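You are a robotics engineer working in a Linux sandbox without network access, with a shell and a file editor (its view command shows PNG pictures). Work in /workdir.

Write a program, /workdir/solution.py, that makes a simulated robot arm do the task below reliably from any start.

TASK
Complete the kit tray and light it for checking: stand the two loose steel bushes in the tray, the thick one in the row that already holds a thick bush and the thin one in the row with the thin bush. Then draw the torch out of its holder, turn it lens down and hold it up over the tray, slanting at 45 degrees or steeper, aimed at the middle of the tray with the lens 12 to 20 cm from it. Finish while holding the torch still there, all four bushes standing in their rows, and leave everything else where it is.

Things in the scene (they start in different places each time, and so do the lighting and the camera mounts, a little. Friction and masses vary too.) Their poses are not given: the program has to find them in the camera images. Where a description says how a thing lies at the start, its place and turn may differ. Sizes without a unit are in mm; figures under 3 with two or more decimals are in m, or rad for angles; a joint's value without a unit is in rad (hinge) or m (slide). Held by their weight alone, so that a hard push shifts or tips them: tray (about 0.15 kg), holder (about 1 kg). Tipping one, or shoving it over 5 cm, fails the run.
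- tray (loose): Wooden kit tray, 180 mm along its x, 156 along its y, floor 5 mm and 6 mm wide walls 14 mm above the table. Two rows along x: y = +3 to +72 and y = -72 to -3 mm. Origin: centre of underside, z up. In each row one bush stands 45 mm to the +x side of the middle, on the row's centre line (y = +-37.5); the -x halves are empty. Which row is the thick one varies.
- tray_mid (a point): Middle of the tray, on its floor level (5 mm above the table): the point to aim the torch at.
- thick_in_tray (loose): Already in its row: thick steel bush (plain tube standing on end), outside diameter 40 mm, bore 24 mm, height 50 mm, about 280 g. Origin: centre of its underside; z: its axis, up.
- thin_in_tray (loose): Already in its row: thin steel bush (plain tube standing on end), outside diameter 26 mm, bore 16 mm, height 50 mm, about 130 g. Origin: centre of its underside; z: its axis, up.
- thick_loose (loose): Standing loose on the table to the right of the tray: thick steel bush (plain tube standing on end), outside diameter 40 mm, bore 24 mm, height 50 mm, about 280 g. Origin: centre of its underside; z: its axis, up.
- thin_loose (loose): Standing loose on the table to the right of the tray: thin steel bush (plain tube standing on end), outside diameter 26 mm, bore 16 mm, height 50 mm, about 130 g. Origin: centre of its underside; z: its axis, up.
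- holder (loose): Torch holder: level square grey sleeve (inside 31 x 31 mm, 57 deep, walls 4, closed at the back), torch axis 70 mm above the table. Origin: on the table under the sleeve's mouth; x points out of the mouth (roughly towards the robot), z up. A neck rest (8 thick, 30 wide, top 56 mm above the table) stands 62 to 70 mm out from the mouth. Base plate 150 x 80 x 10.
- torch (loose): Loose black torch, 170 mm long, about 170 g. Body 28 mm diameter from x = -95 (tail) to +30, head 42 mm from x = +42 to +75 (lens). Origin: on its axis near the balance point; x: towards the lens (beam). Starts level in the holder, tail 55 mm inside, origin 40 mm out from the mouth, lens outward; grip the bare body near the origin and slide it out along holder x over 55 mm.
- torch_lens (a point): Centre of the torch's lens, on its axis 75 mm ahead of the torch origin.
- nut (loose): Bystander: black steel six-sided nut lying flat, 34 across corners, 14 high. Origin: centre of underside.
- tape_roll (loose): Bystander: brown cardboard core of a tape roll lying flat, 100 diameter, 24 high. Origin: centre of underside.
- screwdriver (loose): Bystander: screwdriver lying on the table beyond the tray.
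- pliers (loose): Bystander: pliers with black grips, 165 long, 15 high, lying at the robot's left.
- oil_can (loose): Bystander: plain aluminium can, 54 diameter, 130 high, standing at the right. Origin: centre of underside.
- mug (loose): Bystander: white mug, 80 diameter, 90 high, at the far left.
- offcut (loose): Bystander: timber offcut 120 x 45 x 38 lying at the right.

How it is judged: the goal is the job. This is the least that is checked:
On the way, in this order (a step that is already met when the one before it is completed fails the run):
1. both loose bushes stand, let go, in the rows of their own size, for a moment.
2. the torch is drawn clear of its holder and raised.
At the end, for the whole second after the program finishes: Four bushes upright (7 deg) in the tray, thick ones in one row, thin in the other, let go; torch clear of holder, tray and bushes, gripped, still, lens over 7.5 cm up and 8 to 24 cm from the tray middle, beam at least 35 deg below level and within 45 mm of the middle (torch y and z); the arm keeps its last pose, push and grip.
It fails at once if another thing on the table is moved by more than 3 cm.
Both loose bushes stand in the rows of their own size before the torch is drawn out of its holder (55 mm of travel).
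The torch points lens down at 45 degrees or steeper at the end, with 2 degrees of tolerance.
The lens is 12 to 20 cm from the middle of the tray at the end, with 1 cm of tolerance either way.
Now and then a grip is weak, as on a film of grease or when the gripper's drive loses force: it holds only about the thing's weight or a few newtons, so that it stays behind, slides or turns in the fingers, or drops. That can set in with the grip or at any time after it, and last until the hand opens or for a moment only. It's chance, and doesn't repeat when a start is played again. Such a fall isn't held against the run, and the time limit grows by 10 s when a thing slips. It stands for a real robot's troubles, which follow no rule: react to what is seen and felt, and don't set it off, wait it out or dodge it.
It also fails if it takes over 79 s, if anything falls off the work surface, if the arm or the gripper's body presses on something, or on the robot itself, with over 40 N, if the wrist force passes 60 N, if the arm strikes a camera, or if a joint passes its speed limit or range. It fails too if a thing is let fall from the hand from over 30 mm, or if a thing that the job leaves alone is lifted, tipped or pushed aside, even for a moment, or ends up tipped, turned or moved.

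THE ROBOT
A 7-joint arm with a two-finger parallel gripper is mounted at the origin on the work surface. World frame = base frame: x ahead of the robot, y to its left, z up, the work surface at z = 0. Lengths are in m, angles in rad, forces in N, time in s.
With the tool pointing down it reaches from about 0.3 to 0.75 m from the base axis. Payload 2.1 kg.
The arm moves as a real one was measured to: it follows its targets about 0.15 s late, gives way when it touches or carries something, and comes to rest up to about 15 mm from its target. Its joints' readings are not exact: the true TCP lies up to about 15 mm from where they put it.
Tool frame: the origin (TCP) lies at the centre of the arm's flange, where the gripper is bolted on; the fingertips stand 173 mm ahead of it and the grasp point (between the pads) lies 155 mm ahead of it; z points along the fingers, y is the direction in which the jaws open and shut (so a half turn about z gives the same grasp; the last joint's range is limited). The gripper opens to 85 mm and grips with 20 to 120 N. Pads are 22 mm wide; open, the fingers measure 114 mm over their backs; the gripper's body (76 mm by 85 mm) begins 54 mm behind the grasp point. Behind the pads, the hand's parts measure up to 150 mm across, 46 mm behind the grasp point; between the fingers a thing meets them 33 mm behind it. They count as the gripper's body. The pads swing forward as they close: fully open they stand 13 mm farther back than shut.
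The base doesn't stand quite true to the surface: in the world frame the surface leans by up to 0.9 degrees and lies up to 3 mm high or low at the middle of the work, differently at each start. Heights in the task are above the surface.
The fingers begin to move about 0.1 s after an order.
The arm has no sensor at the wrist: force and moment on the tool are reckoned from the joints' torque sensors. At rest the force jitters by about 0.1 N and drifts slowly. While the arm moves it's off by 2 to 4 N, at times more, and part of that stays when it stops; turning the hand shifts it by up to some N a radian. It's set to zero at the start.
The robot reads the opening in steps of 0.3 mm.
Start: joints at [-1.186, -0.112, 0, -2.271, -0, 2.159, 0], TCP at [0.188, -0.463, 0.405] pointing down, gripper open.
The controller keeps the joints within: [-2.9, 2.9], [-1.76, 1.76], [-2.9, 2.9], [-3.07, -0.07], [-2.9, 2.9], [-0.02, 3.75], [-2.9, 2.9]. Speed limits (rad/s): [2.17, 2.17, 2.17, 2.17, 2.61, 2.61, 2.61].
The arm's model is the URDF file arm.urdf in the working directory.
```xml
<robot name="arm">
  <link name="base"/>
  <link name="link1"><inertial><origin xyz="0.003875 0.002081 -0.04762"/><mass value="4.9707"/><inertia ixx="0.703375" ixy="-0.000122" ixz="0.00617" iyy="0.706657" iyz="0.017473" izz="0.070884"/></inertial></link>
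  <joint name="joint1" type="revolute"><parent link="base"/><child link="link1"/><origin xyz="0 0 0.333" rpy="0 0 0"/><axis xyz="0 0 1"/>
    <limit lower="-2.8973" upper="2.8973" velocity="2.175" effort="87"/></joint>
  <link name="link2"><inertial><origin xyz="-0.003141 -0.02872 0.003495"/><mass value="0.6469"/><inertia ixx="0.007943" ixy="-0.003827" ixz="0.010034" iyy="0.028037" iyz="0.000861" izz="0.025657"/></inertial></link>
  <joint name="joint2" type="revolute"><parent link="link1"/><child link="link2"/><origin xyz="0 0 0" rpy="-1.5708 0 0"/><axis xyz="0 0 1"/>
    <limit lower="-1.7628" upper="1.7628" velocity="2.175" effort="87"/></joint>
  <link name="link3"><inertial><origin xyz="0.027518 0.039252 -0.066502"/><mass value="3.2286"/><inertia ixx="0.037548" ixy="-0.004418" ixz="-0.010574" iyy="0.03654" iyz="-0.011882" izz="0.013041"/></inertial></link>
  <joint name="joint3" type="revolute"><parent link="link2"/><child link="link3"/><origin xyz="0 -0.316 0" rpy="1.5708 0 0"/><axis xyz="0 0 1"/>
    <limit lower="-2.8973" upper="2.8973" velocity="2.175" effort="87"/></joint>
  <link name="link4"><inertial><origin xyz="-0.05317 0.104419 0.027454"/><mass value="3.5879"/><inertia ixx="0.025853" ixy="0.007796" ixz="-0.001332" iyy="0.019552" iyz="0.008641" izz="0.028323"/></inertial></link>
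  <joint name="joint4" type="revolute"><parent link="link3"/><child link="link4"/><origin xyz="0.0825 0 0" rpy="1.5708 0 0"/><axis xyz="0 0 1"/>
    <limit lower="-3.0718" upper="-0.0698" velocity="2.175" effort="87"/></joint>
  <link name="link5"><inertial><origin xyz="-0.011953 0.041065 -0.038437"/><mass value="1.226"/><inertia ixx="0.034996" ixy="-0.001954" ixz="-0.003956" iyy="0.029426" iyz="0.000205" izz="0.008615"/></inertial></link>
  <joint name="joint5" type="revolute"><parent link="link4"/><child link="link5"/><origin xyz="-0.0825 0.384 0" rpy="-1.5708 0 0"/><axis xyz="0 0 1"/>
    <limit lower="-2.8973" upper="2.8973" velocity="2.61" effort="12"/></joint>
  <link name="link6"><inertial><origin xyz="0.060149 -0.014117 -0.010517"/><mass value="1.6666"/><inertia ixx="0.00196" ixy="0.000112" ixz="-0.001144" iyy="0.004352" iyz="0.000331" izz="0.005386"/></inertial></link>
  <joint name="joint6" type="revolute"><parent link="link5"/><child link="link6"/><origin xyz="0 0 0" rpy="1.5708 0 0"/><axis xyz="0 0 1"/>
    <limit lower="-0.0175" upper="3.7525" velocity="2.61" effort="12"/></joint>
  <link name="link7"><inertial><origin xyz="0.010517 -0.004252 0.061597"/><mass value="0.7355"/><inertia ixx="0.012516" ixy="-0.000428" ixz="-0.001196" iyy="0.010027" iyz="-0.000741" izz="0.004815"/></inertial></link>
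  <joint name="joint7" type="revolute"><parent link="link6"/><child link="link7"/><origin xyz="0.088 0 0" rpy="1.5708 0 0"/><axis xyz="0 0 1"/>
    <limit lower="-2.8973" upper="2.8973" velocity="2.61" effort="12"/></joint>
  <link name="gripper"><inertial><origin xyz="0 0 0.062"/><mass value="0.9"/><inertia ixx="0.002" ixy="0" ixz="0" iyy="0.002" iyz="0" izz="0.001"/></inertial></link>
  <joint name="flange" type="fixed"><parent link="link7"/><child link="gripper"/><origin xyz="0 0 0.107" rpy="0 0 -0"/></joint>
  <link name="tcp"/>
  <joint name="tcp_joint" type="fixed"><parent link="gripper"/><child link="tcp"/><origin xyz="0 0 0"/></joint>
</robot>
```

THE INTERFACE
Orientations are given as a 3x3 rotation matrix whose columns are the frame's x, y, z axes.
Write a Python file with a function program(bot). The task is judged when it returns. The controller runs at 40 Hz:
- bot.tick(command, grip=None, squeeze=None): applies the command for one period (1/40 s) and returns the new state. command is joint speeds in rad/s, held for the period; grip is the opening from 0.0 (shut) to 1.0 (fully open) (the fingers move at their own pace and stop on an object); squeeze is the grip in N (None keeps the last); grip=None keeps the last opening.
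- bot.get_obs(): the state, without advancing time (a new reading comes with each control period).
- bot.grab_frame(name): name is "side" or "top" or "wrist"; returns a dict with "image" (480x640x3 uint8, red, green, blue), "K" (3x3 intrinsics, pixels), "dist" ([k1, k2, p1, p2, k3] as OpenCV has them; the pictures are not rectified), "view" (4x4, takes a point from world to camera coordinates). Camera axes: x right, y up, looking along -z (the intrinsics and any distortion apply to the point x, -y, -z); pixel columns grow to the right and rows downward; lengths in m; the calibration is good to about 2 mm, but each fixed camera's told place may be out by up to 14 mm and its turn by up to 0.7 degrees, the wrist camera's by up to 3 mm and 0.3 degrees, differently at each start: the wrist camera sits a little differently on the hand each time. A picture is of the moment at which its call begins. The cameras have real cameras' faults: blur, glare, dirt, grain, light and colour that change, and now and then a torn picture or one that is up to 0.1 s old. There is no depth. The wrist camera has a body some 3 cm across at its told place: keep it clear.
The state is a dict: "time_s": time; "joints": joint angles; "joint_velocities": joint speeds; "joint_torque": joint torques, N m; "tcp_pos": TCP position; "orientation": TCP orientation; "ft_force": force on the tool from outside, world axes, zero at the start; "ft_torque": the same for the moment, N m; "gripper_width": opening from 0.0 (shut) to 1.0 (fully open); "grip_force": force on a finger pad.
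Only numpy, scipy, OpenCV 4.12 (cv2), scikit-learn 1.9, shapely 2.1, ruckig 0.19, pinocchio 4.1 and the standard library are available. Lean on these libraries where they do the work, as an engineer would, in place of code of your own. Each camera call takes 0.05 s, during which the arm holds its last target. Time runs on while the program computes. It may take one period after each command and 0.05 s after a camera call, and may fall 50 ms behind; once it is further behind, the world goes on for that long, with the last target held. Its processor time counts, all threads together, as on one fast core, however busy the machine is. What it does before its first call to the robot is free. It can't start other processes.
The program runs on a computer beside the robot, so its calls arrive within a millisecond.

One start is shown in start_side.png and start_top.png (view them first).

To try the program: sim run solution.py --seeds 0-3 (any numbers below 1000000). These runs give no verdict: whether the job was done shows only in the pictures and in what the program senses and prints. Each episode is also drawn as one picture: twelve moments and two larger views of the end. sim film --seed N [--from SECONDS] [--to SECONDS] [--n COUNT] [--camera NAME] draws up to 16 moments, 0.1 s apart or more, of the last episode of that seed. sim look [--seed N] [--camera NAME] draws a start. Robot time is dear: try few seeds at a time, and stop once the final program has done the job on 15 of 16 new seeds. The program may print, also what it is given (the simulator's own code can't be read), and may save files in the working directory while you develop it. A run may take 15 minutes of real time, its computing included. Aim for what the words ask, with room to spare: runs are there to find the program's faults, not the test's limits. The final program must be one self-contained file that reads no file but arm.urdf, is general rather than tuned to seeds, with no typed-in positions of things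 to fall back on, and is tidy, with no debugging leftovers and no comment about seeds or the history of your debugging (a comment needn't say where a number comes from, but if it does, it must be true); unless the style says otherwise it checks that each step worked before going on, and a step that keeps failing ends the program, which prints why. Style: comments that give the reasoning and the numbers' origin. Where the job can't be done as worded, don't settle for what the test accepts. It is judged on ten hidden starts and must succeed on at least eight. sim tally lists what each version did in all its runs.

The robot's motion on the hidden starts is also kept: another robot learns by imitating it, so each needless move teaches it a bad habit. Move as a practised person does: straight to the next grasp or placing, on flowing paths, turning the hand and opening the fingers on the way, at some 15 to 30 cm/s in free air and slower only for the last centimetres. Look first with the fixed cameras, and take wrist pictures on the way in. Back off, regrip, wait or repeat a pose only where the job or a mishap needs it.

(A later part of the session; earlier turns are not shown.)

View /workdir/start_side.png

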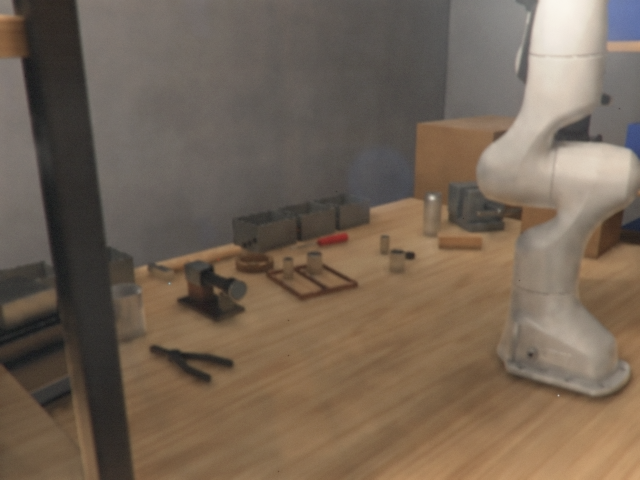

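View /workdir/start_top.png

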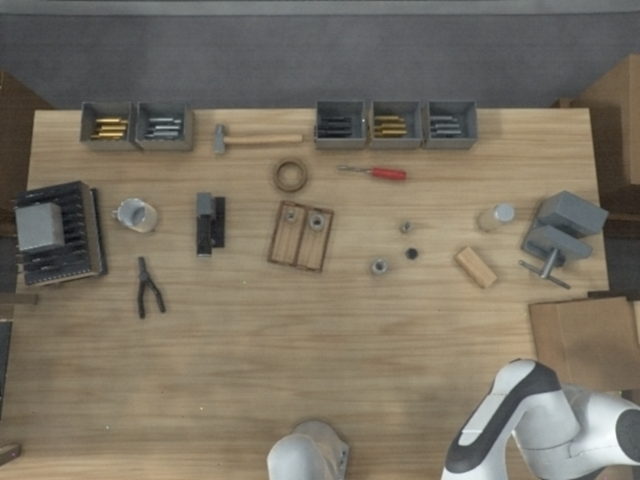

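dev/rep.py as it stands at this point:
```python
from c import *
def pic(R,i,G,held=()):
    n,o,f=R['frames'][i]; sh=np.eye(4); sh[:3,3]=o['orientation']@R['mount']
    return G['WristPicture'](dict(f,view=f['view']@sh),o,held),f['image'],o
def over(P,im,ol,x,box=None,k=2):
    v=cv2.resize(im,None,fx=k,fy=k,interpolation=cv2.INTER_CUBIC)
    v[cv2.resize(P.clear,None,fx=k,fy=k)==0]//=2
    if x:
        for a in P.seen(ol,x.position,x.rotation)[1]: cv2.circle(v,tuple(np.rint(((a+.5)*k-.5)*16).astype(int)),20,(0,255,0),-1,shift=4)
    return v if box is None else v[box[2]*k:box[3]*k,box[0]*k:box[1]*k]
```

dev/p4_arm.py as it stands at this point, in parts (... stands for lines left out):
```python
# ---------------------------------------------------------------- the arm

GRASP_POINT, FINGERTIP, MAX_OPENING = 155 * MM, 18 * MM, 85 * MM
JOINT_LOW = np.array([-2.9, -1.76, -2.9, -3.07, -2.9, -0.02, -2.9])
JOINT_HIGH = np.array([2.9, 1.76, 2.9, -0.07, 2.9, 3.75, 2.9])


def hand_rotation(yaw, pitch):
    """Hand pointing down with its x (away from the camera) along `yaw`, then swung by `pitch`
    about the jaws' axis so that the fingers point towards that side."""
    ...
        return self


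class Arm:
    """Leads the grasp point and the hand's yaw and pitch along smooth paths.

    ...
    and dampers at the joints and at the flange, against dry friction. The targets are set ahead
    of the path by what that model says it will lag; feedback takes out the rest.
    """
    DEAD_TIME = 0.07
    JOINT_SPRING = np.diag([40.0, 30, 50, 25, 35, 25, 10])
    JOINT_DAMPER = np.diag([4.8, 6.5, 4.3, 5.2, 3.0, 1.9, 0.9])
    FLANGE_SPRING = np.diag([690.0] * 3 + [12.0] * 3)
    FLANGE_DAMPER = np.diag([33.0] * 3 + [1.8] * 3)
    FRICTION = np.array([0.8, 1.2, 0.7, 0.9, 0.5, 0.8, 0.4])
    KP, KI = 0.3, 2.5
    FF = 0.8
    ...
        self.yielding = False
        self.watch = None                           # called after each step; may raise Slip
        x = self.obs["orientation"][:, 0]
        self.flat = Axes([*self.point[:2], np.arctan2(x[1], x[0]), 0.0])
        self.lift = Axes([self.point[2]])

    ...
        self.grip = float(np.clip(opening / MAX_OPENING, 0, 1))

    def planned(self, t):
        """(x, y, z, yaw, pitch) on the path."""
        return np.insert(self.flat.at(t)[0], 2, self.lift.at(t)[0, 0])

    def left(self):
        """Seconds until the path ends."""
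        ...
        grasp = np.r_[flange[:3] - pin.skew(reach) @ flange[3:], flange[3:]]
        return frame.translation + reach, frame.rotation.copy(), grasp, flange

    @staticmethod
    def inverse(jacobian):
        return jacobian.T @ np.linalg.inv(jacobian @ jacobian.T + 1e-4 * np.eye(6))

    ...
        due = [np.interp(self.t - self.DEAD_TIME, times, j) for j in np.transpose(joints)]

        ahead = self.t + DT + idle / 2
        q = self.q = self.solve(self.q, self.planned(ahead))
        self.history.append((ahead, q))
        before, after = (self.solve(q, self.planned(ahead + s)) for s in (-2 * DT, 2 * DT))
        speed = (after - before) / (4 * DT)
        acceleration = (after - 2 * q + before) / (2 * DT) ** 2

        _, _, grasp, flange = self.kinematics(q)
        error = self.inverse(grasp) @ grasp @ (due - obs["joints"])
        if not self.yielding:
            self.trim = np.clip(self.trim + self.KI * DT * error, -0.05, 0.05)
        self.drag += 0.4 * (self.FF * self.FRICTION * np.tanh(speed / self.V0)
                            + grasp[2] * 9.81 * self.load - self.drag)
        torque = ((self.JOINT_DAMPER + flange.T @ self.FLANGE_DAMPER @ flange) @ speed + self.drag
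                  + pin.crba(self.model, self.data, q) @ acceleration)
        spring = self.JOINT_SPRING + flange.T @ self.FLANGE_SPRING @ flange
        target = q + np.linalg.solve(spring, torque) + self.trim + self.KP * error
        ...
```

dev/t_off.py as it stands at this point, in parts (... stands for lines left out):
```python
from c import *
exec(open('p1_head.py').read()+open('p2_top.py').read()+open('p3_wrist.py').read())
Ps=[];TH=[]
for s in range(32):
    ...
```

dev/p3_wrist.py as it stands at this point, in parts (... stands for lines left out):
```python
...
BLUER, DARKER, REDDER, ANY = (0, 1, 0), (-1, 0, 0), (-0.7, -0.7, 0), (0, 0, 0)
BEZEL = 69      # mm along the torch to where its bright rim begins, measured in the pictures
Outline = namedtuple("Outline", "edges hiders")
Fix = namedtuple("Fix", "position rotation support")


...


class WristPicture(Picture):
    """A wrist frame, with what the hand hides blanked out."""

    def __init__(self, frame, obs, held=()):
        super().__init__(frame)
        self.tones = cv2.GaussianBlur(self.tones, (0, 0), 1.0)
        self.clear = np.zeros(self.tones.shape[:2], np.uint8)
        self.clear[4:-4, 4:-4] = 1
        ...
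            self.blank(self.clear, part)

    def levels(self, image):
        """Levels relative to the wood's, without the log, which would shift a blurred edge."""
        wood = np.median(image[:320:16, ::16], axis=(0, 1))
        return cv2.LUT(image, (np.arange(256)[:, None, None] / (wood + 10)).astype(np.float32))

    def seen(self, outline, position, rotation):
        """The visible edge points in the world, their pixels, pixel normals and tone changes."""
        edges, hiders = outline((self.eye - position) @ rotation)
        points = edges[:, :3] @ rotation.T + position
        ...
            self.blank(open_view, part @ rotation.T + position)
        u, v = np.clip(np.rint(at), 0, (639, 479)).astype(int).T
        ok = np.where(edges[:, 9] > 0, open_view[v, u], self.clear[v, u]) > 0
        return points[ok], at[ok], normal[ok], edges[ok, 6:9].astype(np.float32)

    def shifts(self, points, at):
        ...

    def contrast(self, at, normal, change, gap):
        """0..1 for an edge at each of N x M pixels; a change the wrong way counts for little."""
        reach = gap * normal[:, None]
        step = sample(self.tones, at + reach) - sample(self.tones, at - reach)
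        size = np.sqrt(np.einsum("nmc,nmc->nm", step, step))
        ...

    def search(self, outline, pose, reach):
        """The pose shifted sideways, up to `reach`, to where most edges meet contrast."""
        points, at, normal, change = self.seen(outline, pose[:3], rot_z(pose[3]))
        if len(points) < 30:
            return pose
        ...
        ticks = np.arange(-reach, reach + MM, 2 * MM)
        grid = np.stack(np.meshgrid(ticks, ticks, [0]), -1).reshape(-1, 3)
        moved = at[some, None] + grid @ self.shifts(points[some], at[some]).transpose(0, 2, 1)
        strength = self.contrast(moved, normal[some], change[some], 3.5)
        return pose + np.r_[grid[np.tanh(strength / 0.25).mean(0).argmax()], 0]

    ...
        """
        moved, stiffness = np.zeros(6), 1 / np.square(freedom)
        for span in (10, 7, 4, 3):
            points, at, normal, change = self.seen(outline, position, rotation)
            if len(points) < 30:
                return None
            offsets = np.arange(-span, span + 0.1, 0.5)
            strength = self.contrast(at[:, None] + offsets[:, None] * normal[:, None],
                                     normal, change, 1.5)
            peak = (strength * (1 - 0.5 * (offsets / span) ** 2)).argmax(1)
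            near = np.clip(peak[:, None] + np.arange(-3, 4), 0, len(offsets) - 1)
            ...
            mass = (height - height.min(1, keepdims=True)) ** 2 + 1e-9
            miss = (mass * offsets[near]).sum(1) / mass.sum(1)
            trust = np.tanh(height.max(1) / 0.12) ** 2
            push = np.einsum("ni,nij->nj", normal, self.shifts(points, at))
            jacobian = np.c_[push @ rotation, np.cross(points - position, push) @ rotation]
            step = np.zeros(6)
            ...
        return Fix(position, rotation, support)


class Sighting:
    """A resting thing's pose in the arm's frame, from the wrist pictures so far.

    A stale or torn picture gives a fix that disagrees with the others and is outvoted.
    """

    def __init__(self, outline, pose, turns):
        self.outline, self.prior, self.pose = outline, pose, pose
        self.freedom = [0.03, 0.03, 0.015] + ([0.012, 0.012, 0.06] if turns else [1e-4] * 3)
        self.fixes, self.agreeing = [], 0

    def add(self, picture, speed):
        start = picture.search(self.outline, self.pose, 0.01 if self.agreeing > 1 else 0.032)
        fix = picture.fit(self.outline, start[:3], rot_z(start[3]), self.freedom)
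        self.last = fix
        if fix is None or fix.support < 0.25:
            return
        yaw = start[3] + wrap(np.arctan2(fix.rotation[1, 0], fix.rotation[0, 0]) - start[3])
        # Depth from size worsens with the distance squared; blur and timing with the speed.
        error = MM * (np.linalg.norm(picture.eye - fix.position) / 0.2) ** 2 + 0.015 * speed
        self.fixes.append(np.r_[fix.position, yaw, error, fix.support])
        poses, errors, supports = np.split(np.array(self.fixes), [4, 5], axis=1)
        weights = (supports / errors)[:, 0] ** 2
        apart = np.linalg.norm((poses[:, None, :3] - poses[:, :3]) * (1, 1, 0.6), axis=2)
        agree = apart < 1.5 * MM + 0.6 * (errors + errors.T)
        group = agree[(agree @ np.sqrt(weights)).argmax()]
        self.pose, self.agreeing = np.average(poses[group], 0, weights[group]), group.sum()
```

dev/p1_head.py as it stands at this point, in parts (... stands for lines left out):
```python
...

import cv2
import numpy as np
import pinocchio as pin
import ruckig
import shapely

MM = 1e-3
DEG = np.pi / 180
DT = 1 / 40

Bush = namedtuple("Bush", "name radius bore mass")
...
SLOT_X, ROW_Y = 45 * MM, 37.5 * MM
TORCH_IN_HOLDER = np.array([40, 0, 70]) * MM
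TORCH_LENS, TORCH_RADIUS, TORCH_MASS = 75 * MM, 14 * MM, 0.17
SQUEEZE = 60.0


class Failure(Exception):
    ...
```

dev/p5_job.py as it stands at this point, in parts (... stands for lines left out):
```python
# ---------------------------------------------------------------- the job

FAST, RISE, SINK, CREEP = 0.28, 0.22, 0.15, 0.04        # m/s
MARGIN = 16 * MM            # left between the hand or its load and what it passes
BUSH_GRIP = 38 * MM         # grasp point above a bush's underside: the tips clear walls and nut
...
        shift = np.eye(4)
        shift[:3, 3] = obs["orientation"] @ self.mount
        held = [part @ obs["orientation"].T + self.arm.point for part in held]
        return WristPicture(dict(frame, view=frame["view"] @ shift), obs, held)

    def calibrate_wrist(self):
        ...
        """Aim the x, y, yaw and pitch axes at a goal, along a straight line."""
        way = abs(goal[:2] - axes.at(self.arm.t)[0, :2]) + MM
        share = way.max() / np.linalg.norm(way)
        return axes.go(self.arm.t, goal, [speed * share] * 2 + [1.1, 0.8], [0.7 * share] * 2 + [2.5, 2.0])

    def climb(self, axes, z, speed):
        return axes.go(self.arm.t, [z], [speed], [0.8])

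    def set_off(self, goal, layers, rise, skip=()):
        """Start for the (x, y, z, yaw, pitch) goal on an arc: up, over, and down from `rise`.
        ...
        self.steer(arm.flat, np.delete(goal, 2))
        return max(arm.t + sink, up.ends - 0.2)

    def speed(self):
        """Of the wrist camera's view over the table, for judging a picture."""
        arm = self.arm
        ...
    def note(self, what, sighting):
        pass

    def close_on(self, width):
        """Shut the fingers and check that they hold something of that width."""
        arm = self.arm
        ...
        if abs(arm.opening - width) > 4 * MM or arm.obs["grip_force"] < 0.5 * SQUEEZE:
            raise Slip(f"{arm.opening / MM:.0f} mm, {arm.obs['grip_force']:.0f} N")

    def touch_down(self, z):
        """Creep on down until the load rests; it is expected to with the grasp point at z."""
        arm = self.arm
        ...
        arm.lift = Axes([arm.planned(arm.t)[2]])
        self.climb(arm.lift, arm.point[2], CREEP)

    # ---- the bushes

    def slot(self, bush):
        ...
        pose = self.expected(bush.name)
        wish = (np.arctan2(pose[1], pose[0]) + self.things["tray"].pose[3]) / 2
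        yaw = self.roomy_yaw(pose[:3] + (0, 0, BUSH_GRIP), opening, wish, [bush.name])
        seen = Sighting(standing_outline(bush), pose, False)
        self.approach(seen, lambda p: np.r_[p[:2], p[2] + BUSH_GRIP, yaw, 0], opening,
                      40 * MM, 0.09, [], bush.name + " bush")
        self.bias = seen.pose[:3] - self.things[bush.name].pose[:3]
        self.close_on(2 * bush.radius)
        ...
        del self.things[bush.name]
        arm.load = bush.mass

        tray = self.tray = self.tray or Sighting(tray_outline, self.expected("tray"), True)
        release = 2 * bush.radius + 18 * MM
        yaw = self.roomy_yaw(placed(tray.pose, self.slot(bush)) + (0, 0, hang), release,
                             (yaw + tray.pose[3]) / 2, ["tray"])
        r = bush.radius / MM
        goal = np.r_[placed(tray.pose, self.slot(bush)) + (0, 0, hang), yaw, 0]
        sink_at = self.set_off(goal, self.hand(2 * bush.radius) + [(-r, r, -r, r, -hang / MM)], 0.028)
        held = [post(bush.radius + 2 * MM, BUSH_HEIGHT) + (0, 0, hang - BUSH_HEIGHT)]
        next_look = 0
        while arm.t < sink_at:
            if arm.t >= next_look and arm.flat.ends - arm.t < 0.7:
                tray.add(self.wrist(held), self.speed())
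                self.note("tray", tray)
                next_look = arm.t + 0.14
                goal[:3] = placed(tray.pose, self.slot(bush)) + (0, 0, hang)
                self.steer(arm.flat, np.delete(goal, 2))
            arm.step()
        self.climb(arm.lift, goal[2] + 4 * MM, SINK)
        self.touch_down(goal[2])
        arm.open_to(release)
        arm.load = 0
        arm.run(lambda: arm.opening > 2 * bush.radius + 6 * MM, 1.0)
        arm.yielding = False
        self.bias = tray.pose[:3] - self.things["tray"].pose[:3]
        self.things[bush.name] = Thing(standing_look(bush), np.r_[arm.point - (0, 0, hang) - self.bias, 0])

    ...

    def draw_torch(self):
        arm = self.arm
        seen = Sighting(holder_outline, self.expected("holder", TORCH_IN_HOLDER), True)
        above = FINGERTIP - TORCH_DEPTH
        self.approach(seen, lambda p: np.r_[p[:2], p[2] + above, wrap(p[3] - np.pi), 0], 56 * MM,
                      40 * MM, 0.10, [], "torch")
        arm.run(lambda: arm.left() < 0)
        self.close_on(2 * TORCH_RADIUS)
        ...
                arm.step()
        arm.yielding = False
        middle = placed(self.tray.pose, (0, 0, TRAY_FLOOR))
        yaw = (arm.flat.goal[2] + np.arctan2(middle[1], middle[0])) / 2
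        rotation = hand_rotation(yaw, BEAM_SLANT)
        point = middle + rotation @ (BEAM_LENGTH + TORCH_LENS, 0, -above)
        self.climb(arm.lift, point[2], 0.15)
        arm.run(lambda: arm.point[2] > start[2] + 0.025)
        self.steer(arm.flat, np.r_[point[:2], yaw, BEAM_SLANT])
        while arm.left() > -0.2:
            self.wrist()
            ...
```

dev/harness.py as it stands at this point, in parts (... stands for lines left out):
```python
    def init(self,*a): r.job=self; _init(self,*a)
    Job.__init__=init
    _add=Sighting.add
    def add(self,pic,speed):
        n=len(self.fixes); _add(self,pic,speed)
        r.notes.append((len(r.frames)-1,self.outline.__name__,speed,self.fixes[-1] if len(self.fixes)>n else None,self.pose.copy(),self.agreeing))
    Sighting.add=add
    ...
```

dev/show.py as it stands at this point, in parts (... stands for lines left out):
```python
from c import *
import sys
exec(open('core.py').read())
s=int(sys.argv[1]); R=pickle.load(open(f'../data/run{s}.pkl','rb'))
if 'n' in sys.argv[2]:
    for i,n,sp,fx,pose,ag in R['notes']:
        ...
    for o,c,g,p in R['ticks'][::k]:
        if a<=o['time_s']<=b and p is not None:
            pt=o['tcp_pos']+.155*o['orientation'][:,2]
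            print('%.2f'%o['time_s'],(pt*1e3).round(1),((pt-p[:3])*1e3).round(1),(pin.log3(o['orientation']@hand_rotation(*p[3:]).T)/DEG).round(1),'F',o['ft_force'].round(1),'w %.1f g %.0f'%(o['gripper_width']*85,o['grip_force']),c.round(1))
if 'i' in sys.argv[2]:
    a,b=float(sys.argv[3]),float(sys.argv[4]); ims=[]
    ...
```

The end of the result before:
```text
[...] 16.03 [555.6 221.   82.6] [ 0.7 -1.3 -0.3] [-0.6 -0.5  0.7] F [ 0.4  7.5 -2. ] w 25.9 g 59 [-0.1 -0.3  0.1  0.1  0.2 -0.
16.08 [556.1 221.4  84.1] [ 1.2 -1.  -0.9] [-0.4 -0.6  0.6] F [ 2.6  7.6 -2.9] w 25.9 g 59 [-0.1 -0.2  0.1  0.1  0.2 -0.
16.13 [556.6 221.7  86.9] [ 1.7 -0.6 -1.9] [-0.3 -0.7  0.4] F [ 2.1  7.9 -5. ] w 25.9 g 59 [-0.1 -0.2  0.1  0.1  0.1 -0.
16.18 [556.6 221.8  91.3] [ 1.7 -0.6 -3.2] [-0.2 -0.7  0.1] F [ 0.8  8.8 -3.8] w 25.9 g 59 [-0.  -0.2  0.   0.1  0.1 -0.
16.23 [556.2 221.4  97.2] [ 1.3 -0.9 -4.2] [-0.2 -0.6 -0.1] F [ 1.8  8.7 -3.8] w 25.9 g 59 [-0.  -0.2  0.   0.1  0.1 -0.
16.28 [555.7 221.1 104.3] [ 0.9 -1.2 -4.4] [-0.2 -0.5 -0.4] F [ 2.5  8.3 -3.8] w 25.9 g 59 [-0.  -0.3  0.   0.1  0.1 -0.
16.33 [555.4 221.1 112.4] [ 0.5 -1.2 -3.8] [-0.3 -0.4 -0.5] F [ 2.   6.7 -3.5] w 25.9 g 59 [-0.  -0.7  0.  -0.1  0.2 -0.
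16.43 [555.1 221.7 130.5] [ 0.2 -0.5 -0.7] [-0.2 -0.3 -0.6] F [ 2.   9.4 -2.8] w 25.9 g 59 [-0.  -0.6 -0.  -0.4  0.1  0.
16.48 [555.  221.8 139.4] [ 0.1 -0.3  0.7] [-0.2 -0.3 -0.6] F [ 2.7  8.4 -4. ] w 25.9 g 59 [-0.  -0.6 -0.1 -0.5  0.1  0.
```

```bash
cd /workdir/dev; python3 - <<'E'
s=open('p4_arm.py').read()
a=s.index("def hand_rotation"); b=s.index("class Arm:")
s=s[:a]+'''def hand_rotation(pose):
    """The hand's rotation at pose = (x, y, z, yaw, pitch, lean).

    It points down with its x (away from the camera) along `yaw`; `pitch` swings the fingers to
    that side. `lean` then tips it all outward within the arm's own plane, which the arm can do
    without rolling the wrist, and so without trouble where joints 5 and 7 line up.
    """
    x, y, _, yaw, pitch, lean = map(float, pose)
    outward = np.array([y, -x, 0]) / np.hypot(x, y)
    return pin.exp3(lean * outward) @ pin.rpy.rpyToMatrix(np.pi, -pitch, yaw)


class Axes:
    """Jerk-limited motion of some coordinates, whose goal may change on the way."""

    def __init__(self, start):
        self.goal, self.speed = np.array(start, float), None
        self.pieces, self.ends = [], 0.0

    def at(self, t):
        """Position, velocity and acceleration."""
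        for began, path in self.pieces:
            if t < began + path.duration:
                return np.array(path.at_time(max(t - began, 0)))
        return np.array([self.goal, 0 * self.goal, 0 * self.goal])

    @staticmethod
    def piece(state, acceleration, speed, goal=None):
        """From a state to rest at a goal or, without a goal, to a steady speed."""
        n = state.shape[1]
        order, path = ruckig.InputParameter(n), ruckig.Trajectory(n)
        order.current_position, order.current_velocity, order.current_acceleration = state
        order.max_acceleration, order.max_jerk = acceleration, np.multiply(acceleration, 6)
        if goal is None:
            order.control_interface, order.target_velocity = ruckig.ControlInterface.Velocity, speed
        else:
            order.target_position, order.max_velocity = goal, np.maximum(speed, abs(state[1]))
            order.synchronization = ruckig.Synchronization.Phase
        ruckig.Ruckig(n).calculate(order, path)
        return path

    def go(self, t, goal, speed, acceleration, ease=False):
        """With `ease`, first settle to the new speed in the goal's direction."""
        state, self.pieces = self.at(t), []
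        if ease:
            path = self.piece(state, acceleration, speed * np.sign(goal - state[0]))
            self.pieces.append((t, path))
            state, t = np.array(path.at_time(path.duration)), t + path.duration
        path = self.piece(state, acceleration, speed, goal)
        self.pieces.append((t, path))
        self.goal, self.speed, self.ends = np.array(goal, float), speed[0], t + path.duration
        return self


'''+s[b:]
s=s.replace("DEAD_TIME = 0.07","DEAD_TIME = 0.075").replace("[4.8, 6.5, 4.3, 5.2, 3.0, 1.9, 0.9]","[4.5, 6.4, 4.5, 5.1, 3.0, 1.9, 0.85]").replace("[690.0] * 3 + [12.0] * 3","[680.0] * 3 + [13.0] * 3").replace("[33.0] * 3","[30.0] * 3").replace("[0.8, 1.2, 0.7, 0.9, 0.5, 0.8, 0.4]","[0.8, 1.1, 0.7, 0.9, 0.7, 0.85, 0.45]")
s=s.replace("    FF = 0.8\n    V0 = 0.04\n","    POSTURE = np.array([0, 0, 4e-4, 0, 4e-5, 0, 0])    # keeps the arm in one upright plane\n")
s=s.replace("self.FF * self.FRICTION * np.tanh(speed / self.V0)","0.8 * self.FRICTION * np.tanh(speed / 0.04)")
s=s.replace("np.arctan2(x[1], x[0]), 0.0])","np.arctan2(x[1], x[0]), 0.0, 0.0])")
s=s.replace('''        """(x, y, z, yaw, pitch) on the path."""
        return np.insert(self.flat.at(t)[0], 2, self.lift.at(t)[0, 0])
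''','''        """The hand's pose on the path."""
        return self.state(t)[0]

    def state(self, t):
        return np.insert(self.flat.at(t), 2, self.lift.at(t)[:, 0], axis=1)
''')
a=s.index("    @staticmethod\n    def inverse"); b=s.index("    def step(")
s=s[:a]+'''    def twist(self):
        """The grasp point's velocity and the hand's rate of turn."""
        return self.kinematics(self.obs["joints"])[2] @ self.obs["joint_velocities"]

    def solve(self, q, pose, rounds=3):
        """Joints for a pose, by Newton's method from q."""
        rotation = hand_rotation(pose)
        for _ in range(rounds):
            p, r, jacobian, _ = self.kinematics(q)
            error = np.r_[pose[:3] - p, pin.log3(rotation @ r.T)]
            q = q + np.linalg.solve(jacobian.T @ jacobian + np.diag(self.POSTURE + 2e-5),
                                    jacobian.T @ error - self.POSTURE * q)
        return q

'''+s[b:]
s=s.replace('''        q = self.q = self.solve(self.q, self.planned(ahead))
''','''        p, v, a = self.state(ahead)
        q = self.q = self.solve(self.q, p)
''').replace('''(self.solve(q, self.planned(ahead + s)) for s in (-2 * DT, 2 * DT))
        speed = (after - before) / (4 * DT)
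        acceleration = (after - 2 * q + before) / (2 * DT) ** 2
''','''(self.solve(q, p + v * s + a * s * s / 2) for s in (-0.1, 0.1))
        speed, acceleration = (after - before) / 0.2, (after - 2 * q + before) / 0.1 ** 2
''').replace("error = self.inverse(grasp) @ grasp @ (due - obs[\"joints\"])","error = np.linalg.pinv(grasp, 0.02) @ grasp @ (due - obs[\"joints\"])")
s=s.replace("+ pin.crba(self.model, self.data, q) @ acceleration)","+ (pin.crba(self.model, self.data, q) + self.ROTORS) @ acceleration)").replace("    KP, KI =","    ROTORS = 0.06 * np.eye(7)\n    KP, KI =")
open('p4_arm.py','w').write(s)

s=open('p3_wrist.py').read()
s=s.replace('''    def __init__(self, frame, obs, held=()):
        super().__init__(frame)
''','''    EXPOSURE = 0.03         # s, judged from the smear in moving pictures
    GAMMA = 2.2

    def __init__(self, frame, obs, twist, held=()):
        super().__init__(frame)
        self.twist, self.centre = twist, obs["tcp_pos"] + GRASP_POINT * obs["orientation"][:, 2]
''').replace('''"""A wrist frame, with what the hand hides blanked out."""

''','''"""A wrist frame, with what the hand hides blanked out and its motion blur known."""
''')
s=s.replace('''"""Levels relative to the wood's, without the log, which would shift a blurred edge."""
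        wood = np.median(image[:320:16, ::16], axis=(0, 1))
        return cv2.LUT(image, (np.arange(256)[:, None, None] / (wood + 10)).astype(np.float32))''','''"""Linear light relative to the wood's: any curve would shift a blurred edge."""
        wood = np.median(image[:320:16, ::16], axis=(0, 1))
        light = (np.arange(256)[:, None, None] / (wood + 5)) ** self.GAMMA / self.GAMMA
        return cv2.LUT(image, np.minimum(light, 1.2).astype(np.float32))''')
s=s.replace('''"""The visible edge points in the world, their pixels, pixel normals and tone changes."""''','''"""The visible edge points: world places, pixels, normals, tone changes, blur in pixels."""''')
s=s.replace('''        return points[ok], at[ok], normal[ok], edges[ok, 6:9].astype(np.float32)''','''        drift = self.EXPOSURE * (self.twist[:3] + np.cross(self.twist[3:], points - self.centre))
        blur = abs(((self.pixels(points - drift) - at) * normal).sum(1))
        return points[ok], at[ok], normal[ok], edges[ok, 6:9].astype(np.float32), blur[ok]''')
s=s.replace("reach = gap * normal[:, None]","reach = (gap[:, None] * normal)[:, None]")
s=s.replace("points, at, normal, change = self.seen","points, at, normal, change, blur = self.seen")
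s=s.replace("change[some], 3.5)","change[some], 3.5 + blur[some] / 3)").replace("normal, change, 1.5)","normal, change, 1.5 + blur / 3)")
a=s.index("            push = np.einsum"); b=s.index("class Sighting")
s=s[:a]+'''            scatter = 1 + blur / 5
            push = np.einsum("ni,nij->nj", normal, self.shifts(points, at))
            jacobian = np.c_[push @ rotation, np.cross(points - position, push) @ rotation]
            step = np.zeros(6)
            for _ in range(5):
                off = (miss - jacobian @ step) / scatter
                # Neighbouring edge points err alike, so each counts as three times less sure.
                weighted = jacobian.T * trust / (1 + (3 * off / span) ** 2) ** 2 / (3 * scatter) ** 2
                information = weighted @ jacobian + np.diag(stiffness)
                step = np.linalg.solve(information, weighted @ miss - stiffness * moved)
            position, rotation = position + rotation @ step[:3], rotation @ pin.exp3(step[3:])
            moved += step
        self.dbg = (at + miss[:, None] * normal, trust, miss - jacobian @ step, points)
        return Fix(position, rotation, np.mean(trust * (abs(off) < 1.5)),
                   np.sqrt(np.diag(np.linalg.inv(information))))


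'''+'''class Sighting:
    """A resting thing's pose in the arm's frame, from the wrist pictures so far.

    A stale or torn picture gives a fix that disagrees with the others and is outvoted.
    """

    def __init__(self, outline, pose, reach, turns):
        self.outline, self.pose, self.reach = outline, pose, reach
        self.freedom = [0.03, 0.03, 0.015] + ([0.012, 0.012, 0.06] if turns else [1e-4] * 3)
        self.fixes, self.agreeing, self.error = [], 0, 1.0

    def add(self, picture):
        start = picture.search(self.outline, self.pose, 0.012 if self.agreeing > 1 else self.reach)
        fix = picture.fit(self.outline, start[:3], rot_z(start[3]), self.freedom)
        if fix is None or fix.support < 0.3:
            return
        yaw = start[3] + wrap(np.arctan2(fix.rotation[1, 0], fix.rotation[0, 0]) - start[3])
        error = np.linalg.norm(fix.errors[:3]) + 0.01 * np.linalg.norm(picture.twist[:3])
        self.fixes.append(np.r_[fix.position, yaw, error, fix.support])
        poses, errors, _ = np.split(np.array(self.fixes), [4, 5], axis=1)
        apart = np.linalg.norm(poses[:, None, :3] - poses[:, :3], axis=2)
        agree = apart < 1.5 * MM + np.hypot(errors, errors.T)
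        group = agree[(agree @ (1 / errors[:, 0])).argmax()]
        weights = errors[group, 0] ** -3.0
        self.pose, self.agreeing = np.average(poses[group], 0, weights), group.sum()
        self.error = np.sum(errors[group] ** -2.0) ** -0.5


'''
s=s.replace('"position rotation support"','"position rotation support errors"')
open('p3_wrist.py','w').write(s)
s=open('p1_head.py').read()
s=s.replace("SQUEEZE = 60.0\n","GRASP_POINT, FINGERTIP, MAX_OPENING = 155 * MM, 18 * MM, 85 * MM\nSQUEEZE = 60.0\n")
open('p1_head.py','w').write(s)
s=open('p4_arm.py').read()
s=s.replace("GRASP_POINT, FINGERTIP, MAX_OPENING = 155 * MM, 18 * MM, 85 * MM\n","")
open('p4_arm.py','w').write(s)

s=open('p5_job.py').read()
s=s.replace("0.28, 0.22, 0.15, 0.04 ","0.26, 0.18, 0.15, 0.028 ")
s=s.replace("@ shift), obs, held)","@ shift), obs, self.arm.twist(), held)")
s=s.replace('''        return axes.go(self.arm.t, goal, [speed * share] * 2 + [1.1, 0.8], [0.7 * share] * 2 + [2.5, 2.0])''','''        return axes.go(self.arm.t, goal, [speed * share] * 2 + [1.0, 0.8, 0.8],
                       [0.65 * share] * 2 + [2.5, 2.0, 2.0])''')
s=s.replace('''    def climb(self, axes, z, speed):
        return axes.go(self.arm.t, [z], [speed], [0.8])
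''','''    def climb(self, axes, z, speed, ease=False):
        return axes.go(self.arm.t, np.array([z]), np.array([speed]), [0.65], ease)

    def sink(self, z, slow_below, slow):
        """Head down to z, braking so as to be down to the `slow` speed at `slow_below`."""
        lift = self.arm.lift
        state = lift.at(self.arm.t)
        braking = Axes.piece(state, [0.65], [-slow])
        braked = braking.at_time(braking.duration)[0][0]
        speed = slow if braked + DT * state[1, 0] < slow_below else SINK
        if speed != lift.speed or abs(z - lift.goal[0]) > 0.4 * MM:
            self.climb(lift, z, speed, ease=speed == slow and braked > z + 0.12 * slow)
''')
a=s.index("    def speed(self):"); b=s.index("    def close_on")
s=s[:a]+'''    def approach(self, sighting, goal_for, opening, rise, careful, what):
        """Fly to a grasp, correcting it from wrist pictures.

        The fingers go down round the thing only once the pictures agree and the hand is lined up.
        A `careful` approach takes its last centimetres slowly enough for sharp pictures.
        """
        arm = self.arm
        goal = goal_for(sighting.pose)
        sink_at = self.set_off(goal, self.hand(max(opening, arm.opening)), rise)
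        arm.open_to(opening)
        slow_zone, hover, tolerance = (0.055, 0.022, 1.3 * MM) if careful else (-1, 0.035, 3 * MM)
        next_look, cleared, deadline = 0, False, max(sink_at, arm.flat.ends) + 4
        while not (cleared and arm.left() < 0.1):
            if arm.t > deadline:
                raise Failure(f"the wrist camera does not find the {what}")
            if arm.t >= next_look and arm.flat.ends - arm.t < 0.5 and (not cleared or arm.left() > 0.35):
                sighting.add(self.wrist())
                next_look = arm.t + 0.12
                goal = goal_for(sighting.pose)
                if abs(np.delete(goal, 2) - arm.flat.goal).max() > 0.4 * MM:
                    self.steer(arm.flat, np.delete(goal, 2))
            off = np.linalg.norm(arm.planned(arm.t + 0.25)[:2] - goal[:2])
            cleared = cleared or (arm.t >= sink_at and off < 2 * MM
                                  and sighting.agreeing > 1 and sighting.error < tolerance)
            if arm.t >= sink_at:
                wait = 0 if cleared else hover if sighting.agreeing else 0.065
                self.sink(goal[2] + wait, goal[2] + slow_zone, 0.06)
            arm.step()

'''+s[b:]
a=s.index("    def touch_down"); b=s.index("    # ---- the bushes")
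s=s[:a]+'''    def touch_down(self, height, look):
        """Go down until the load rests, which it should with the grasp point at height()."""
        arm = self.arm
        forces, lags = deque(maxlen=12), deque(maxlen=12)
        while True:
            z = height()
            self.sink(z - 12 * MM, z + 5 * MM, CREEP)
            forces.append(arm.obs["ft_force"][2])
            lags.append(arm.point[2] - arm.planned(arm.t - arm.DEAD_TIME)[2])
            arm.yielding = arm.point[2] < z + 10 * MM
            if arm.yielding and (forces[-1] > np.median(forces) + 4.5 or lags[-1] > np.median(lags) + 3 * MM):
                break
            if arm.left() < -0.2:
                break
            if not arm.yielding:
                look()
            arm.step()
        print("touch", arm.t, (arm.point[2] - z) / MM, arm.left(), np.round(forces, 1))
        self.climb(arm.lift, arm.point[2], CREEP)

'''+s[b:]
s=s.replace("Sighting(standing_outline(bush), pose, False)","Sighting(standing_outline(bush), pose, 0.025 if self.tray else 0.045, False)")
s=s.replace('''yaw, 0], opening,
                      40 * MM, 0.09, [], bush.name''','''yaw, 0, 0], opening,
                      0.09, False, bush.name''').replace('self.expected("tray"), True)','self.expected("tray"), 0.024, True)').replace("+ (0, 0, hang), yaw, 0]","+ (0, 0, hang), yaw, 0, 0]")
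a=s.index("        next_look = 0\n        while arm.t < sink_at"); b=s.index("        arm.open_to(release)")
s=s[:a]+'''        next_look = 0

        def look():
            nonlocal next_look
            if arm.t >= next_look and arm.flat.ends - arm.t < 0.6:
                tray.add(self.wrist(held))
                next_look = arm.t + 0.14
                goal[:3] = placed(tray.pose, self.slot(bush)) + (0, 0, hang)
                if abs(np.delete(goal, 2) - arm.flat.goal).max() > 1.5 * MM:
                    self.steer(arm.flat, np.delete(goal, 2))

        while arm.t < sink_at:
            look()
            arm.step()
        self.touch_down(lambda: goal[2], look)
'''+s[b:]
s=s.replace("TORCH_IN_HOLDER), True)","TORCH_IN_HOLDER), 0.03, True)").replace('''wrap(p[3] - np.pi), 0], 56 * MM,
                      40 * MM, 0.10, [], "torch")''','''wrap(p[3] - np.pi), 0, 0], 64 * MM,
                      0.10, True, "torch")''')
s=s.replace('''        yaw = (arm.flat.goal[2] + np.arctan2(middle[1], middle[0])) / 2
        rotation = hand_rotation(yaw, BEAM_SLANT)
''','''        yaw = np.arctan2(middle[1], middle[0])
        rotation = hand_rotation([*middle, yaw, 0, BEAM_SLANT])
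''').replace("np.r_[point[:2], yaw, BEAM_SLANT]","np.r_[point[:2], yaw, 0, BEAM_SLANT]")
open('p5_job.py','w').write(s)
s=open('harness.py').read()
s=s.replace("def add(self,pic,speed):","def add(self,pic):").replace("_add(self,pic,speed)","_add(self,pic); speed=np.linalg.norm(pic.twist[:3])")
open('harness.py','w').write(s)
s=open('show.py').read().replace("hand_rotation(*p[3:])","hand_rotation(p)"); open('show.py','w').write(s)
s=open('rep.py').read().replace("o,held),f","o,twist(o),held),f")+'''
import pinocchio as pin
_M=pin.buildModelFromUrdf('arm.urdf'); _D=_M.createData()
def twist(o):
    v=pin.computeFrameJacobian(_M,_D,o['joints'],_M.getFrameId('tcp'),pin.LOCAL_WORLD_ALIGNED)@o['joint_velocities']
    v[:3]+=np.cross(v[3:],.155*o['orientation'][:,2]); return v
'''; open('rep.py','w').write(s)
E
cat > x_touch.py <<'E'

def _prog(bot):
    job=Job(bot,pin.buildModelFromUrdf("arm.urdf")); arm=job.arm
    seen = Sighting(holder_outline, job.expected("holder", TORCH_IN_HOLDER), 0.045, True)
    job.approach(seen, lambda p: np.r_[p[:2], p[2] + 0.0095, wrap(p[3] - np.pi), 0, 0], 64 * MM,0.10, True, "torch")
    p=seen.pose.copy(); print('pose',p,seen.error)
    arm.run(lambda: arm.left()<-.1); seen.add(job.wrist())
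    for h in (.035,.06):
        job.climb(arm.lift,p[2]+h,.15); arm.run(lambda: arm.left()<-.15); seen.add(job.wrist())
    arm.open_to(0)
    g=arm.flat.goal.copy(); g[:2]=placed(p,(-.055,0,0))[:2]; job.steer(arm.flat,g); arm.run(lambda: arm.left()<0)
    z=p[2]+.021+.018
    job.climb(arm.lift,z+.006,.1); arm.run(lambda: arm.left()<0); arm.yielding=True
    job.climb(arm.lift,z-.012,.015); f0=arm.obs['ft_force'][2]
    arm.run(lambda: arm.obs['ft_force'][2]>f0+5 or arm.left()<-.3)
    print('TOUCH axis z',(arm.point[2]-.039)/MM,'vision',p[2]/MM)
E
python3 - <<'E'
from rep import *
exec(''.join(open(f).read() for f in ['p1_head.py','p2_top.py','p3_wrist.py','p4_arm.py','p5_job.py']))
for G in (1.0,1.6,2.2):
  WristPicture.GAMMA=G; print(G)
  for s in (0,1):
    R=pickle.load(open(f'../data/run{s}.pkl','rb'))
    for i,n,sp,fx,pose,ag in R['notes']:
        if n[:6] in('holder','tray_o'):
            ol=holder_outline if n[0]=='h' else tray_outline
            P,im,o=pic(R,i,globals()); p=P.search(ol,pose,.024); x=P.fit(ol,p[:3],rot_z(p[3]),[.03,.03,.015,.012,.012,.06]); print(s,i,n[:4],x and ((x.position*1e3).round(1),round(float(x.support),2),(x.errors[:3]*1e3).round(1)))
E
```

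```text
1.0
0 8 tray (array([ 554.8, -124.6,    1.7]), 0.64, array([2.6, 1.6, 3. ]))
0 9 tray (array([ 554.1, -122.2,    2.4]), 0.54, array([1. , 1.2, 2.2]))
0 10 tray (array([ 550.7, -119.3,    3.9]), 0.63, array([0.8, 1.1, 2.3]))
0 15 tray (array([ 556.6, -116.3,   -2. ]), 0.6, array([1.4, 0.5, 1.4]))
0 16 hold (array([552.4, 301.3,  80. ]), 0.89, array([0.5, 1.2, 1.6]))
0 17 hold (array([553.9, 305.4,  82.1]), 0.8, array([0.6, 1. , 3.3]))
0 18 hold (array([553.4, 304.2,  80.6]), 0.86, array([0.5, 0.7, 2.2]))
0 19 hold (array([552.9, 304.8,  81.4]), 0.84, array([0.4, 0.5, 1.6]))
1 10 tray (array([467.9,  73. ,  -8.6]), 0.8, array([3. , 2.8, 6.3]))
1 11 tray (array([468.6,  74.9, -11.7]), 0.62, array([1.6, 1.8, 3.1]))
1 16 tray (array([466. ,  71.5,  -1.9]), 0.67, array([0.8, 1.3, 3. ]))
1 17 hold (array([646.5, 244. ,  63.5]), 0.79, array([ 5.7,  1.6, 10.6]))
1 18 hold (array([640.3, 244. ,  70.3]), 0.78, array([2. , 0.8, 4.6]))
1 19 hold (array([638.6, 243.5,  72.1]), 0.76, array([1.2, 0.5, 2. ]))
1 20 hold (array([636. , 242.7,  75. ]), 0.86, array([0.4, 0.4, 1.4]))
1.6
0 8 tray (array([ 555.2, -122.7,    1.9]), 0.5, array([2.9, 1.8, 3.2]))
0 9 tray (array([ 555.3, -122. ,    3. ]), 0.43, array([1.1, 1.4, 2.4]))
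0 10 tray (array([ 551.1, -118.9,    4.5]), 0.54, array([0.8, 1.3, 2.5]))
0 15 tray (array([ 556.6, -116.3,   -1.9]), 0.53, array([1.5, 0.6, 1.5]))
0 16 hold (array([552.6, 301.8,  80.8]), 0.81, array([0.4, 1.3, 1.6]))
0 17 hold (array([553.7, 305.1,  83.9]), 0.73, array([0.6, 1. , 3.6]))
0 18 hold (array([553.3, 304.3,  81.8]), 0.78, array([0.6, 0.6, 2.2]))
0 19 hold (array([552.9, 304.9,  81.9]), 0.74, array([0.4, 0.5, 1.6]))
1 10 tray (array([468.2,  72.9,  -9.4]), 0.59, array([3.2, 3.1, 6.7]))
1 11 tray (array([468. ,  71.4,  -6.2]), 0.44, array([2.7, 2.8, 7.9]))
1 16 tray (array([471.3,  72.6,  -0.8]), 0.58, array([0.8, 1.2, 2.3]))
1 17 hold (array([645.6, 244.7,  64.9]), 0.71, array([ 6. ,  1.7, 10.6]))
1 18 hold (array([640.2, 244.2,  70. ]), 0.67, array([2.2, 0.8, 5.1]))
1 19 hold (array([639. , 244. ,  71.4]), 0.5, array([1.2, 0.5, 2. ]))
1 20 hold (array([635.9, 243.2,  75.2]), 0.82, array([0.5, 0.4, 1.5]))
2.2
0 8 tray (array([ 555.7, -122.6,    2.1]), 0.38, array([3.1, 2. , 3.5]))
0 9 tray (array([ 556.1, -120.7,    2.7]), 0.33, array([1.4, 1.6, 2.6]))
0 10 tray (array([ 551.4, -117.5,    5.3]), 0.48, array([0.9, 1.4, 2.7]))
0 15 tray (array([ 556.6, -116.2,   -1.7]), 0.45, array([1.7, 0.6, 1.5]))
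0 16 hold (array([552.5, 302. ,  81.3]), 0.73, array([0.4, 1.4, 1.5]))
0 17 hold (array([553.3, 304. ,  91.1]), 0.65, array([0.6, 1.1, 4.3]))
0 18 hold (array([553.2, 304.4,  82.9]), 0.71, array([0.6, 0.6, 2.2]))
0 19 hold (array([552.9, 304.9,  82.7]), 0.65, array([0.5, 0.5, 1.7]))
1 10 tray (array([467.9,  71. ,  -7.1]), 0.41, array([3.7, 3.5, 7.3]))
1 11 tray (array([470.5,  69.6, -11.9]), 0.32, array([2.1, 2.1, 4.1]))
1 16 tray (array([471.7,  73.2,  -1.3]), 0.48, array([0.9, 1.4, 2.5]))
1 17 hold None
1 18 hold (array([639.6, 244. ,  72.1]), 0.59, array([2.5, 0.9, 5.2]))
1 19 hold (array([638.5, 243.1,  73.4]), 0.53, array([1.4, 0.7, 2.2]))
1 20 hold (array([635.8, 243.4,  75.6]), 0.68, array([0.5, 0.4, 1.5]))
```

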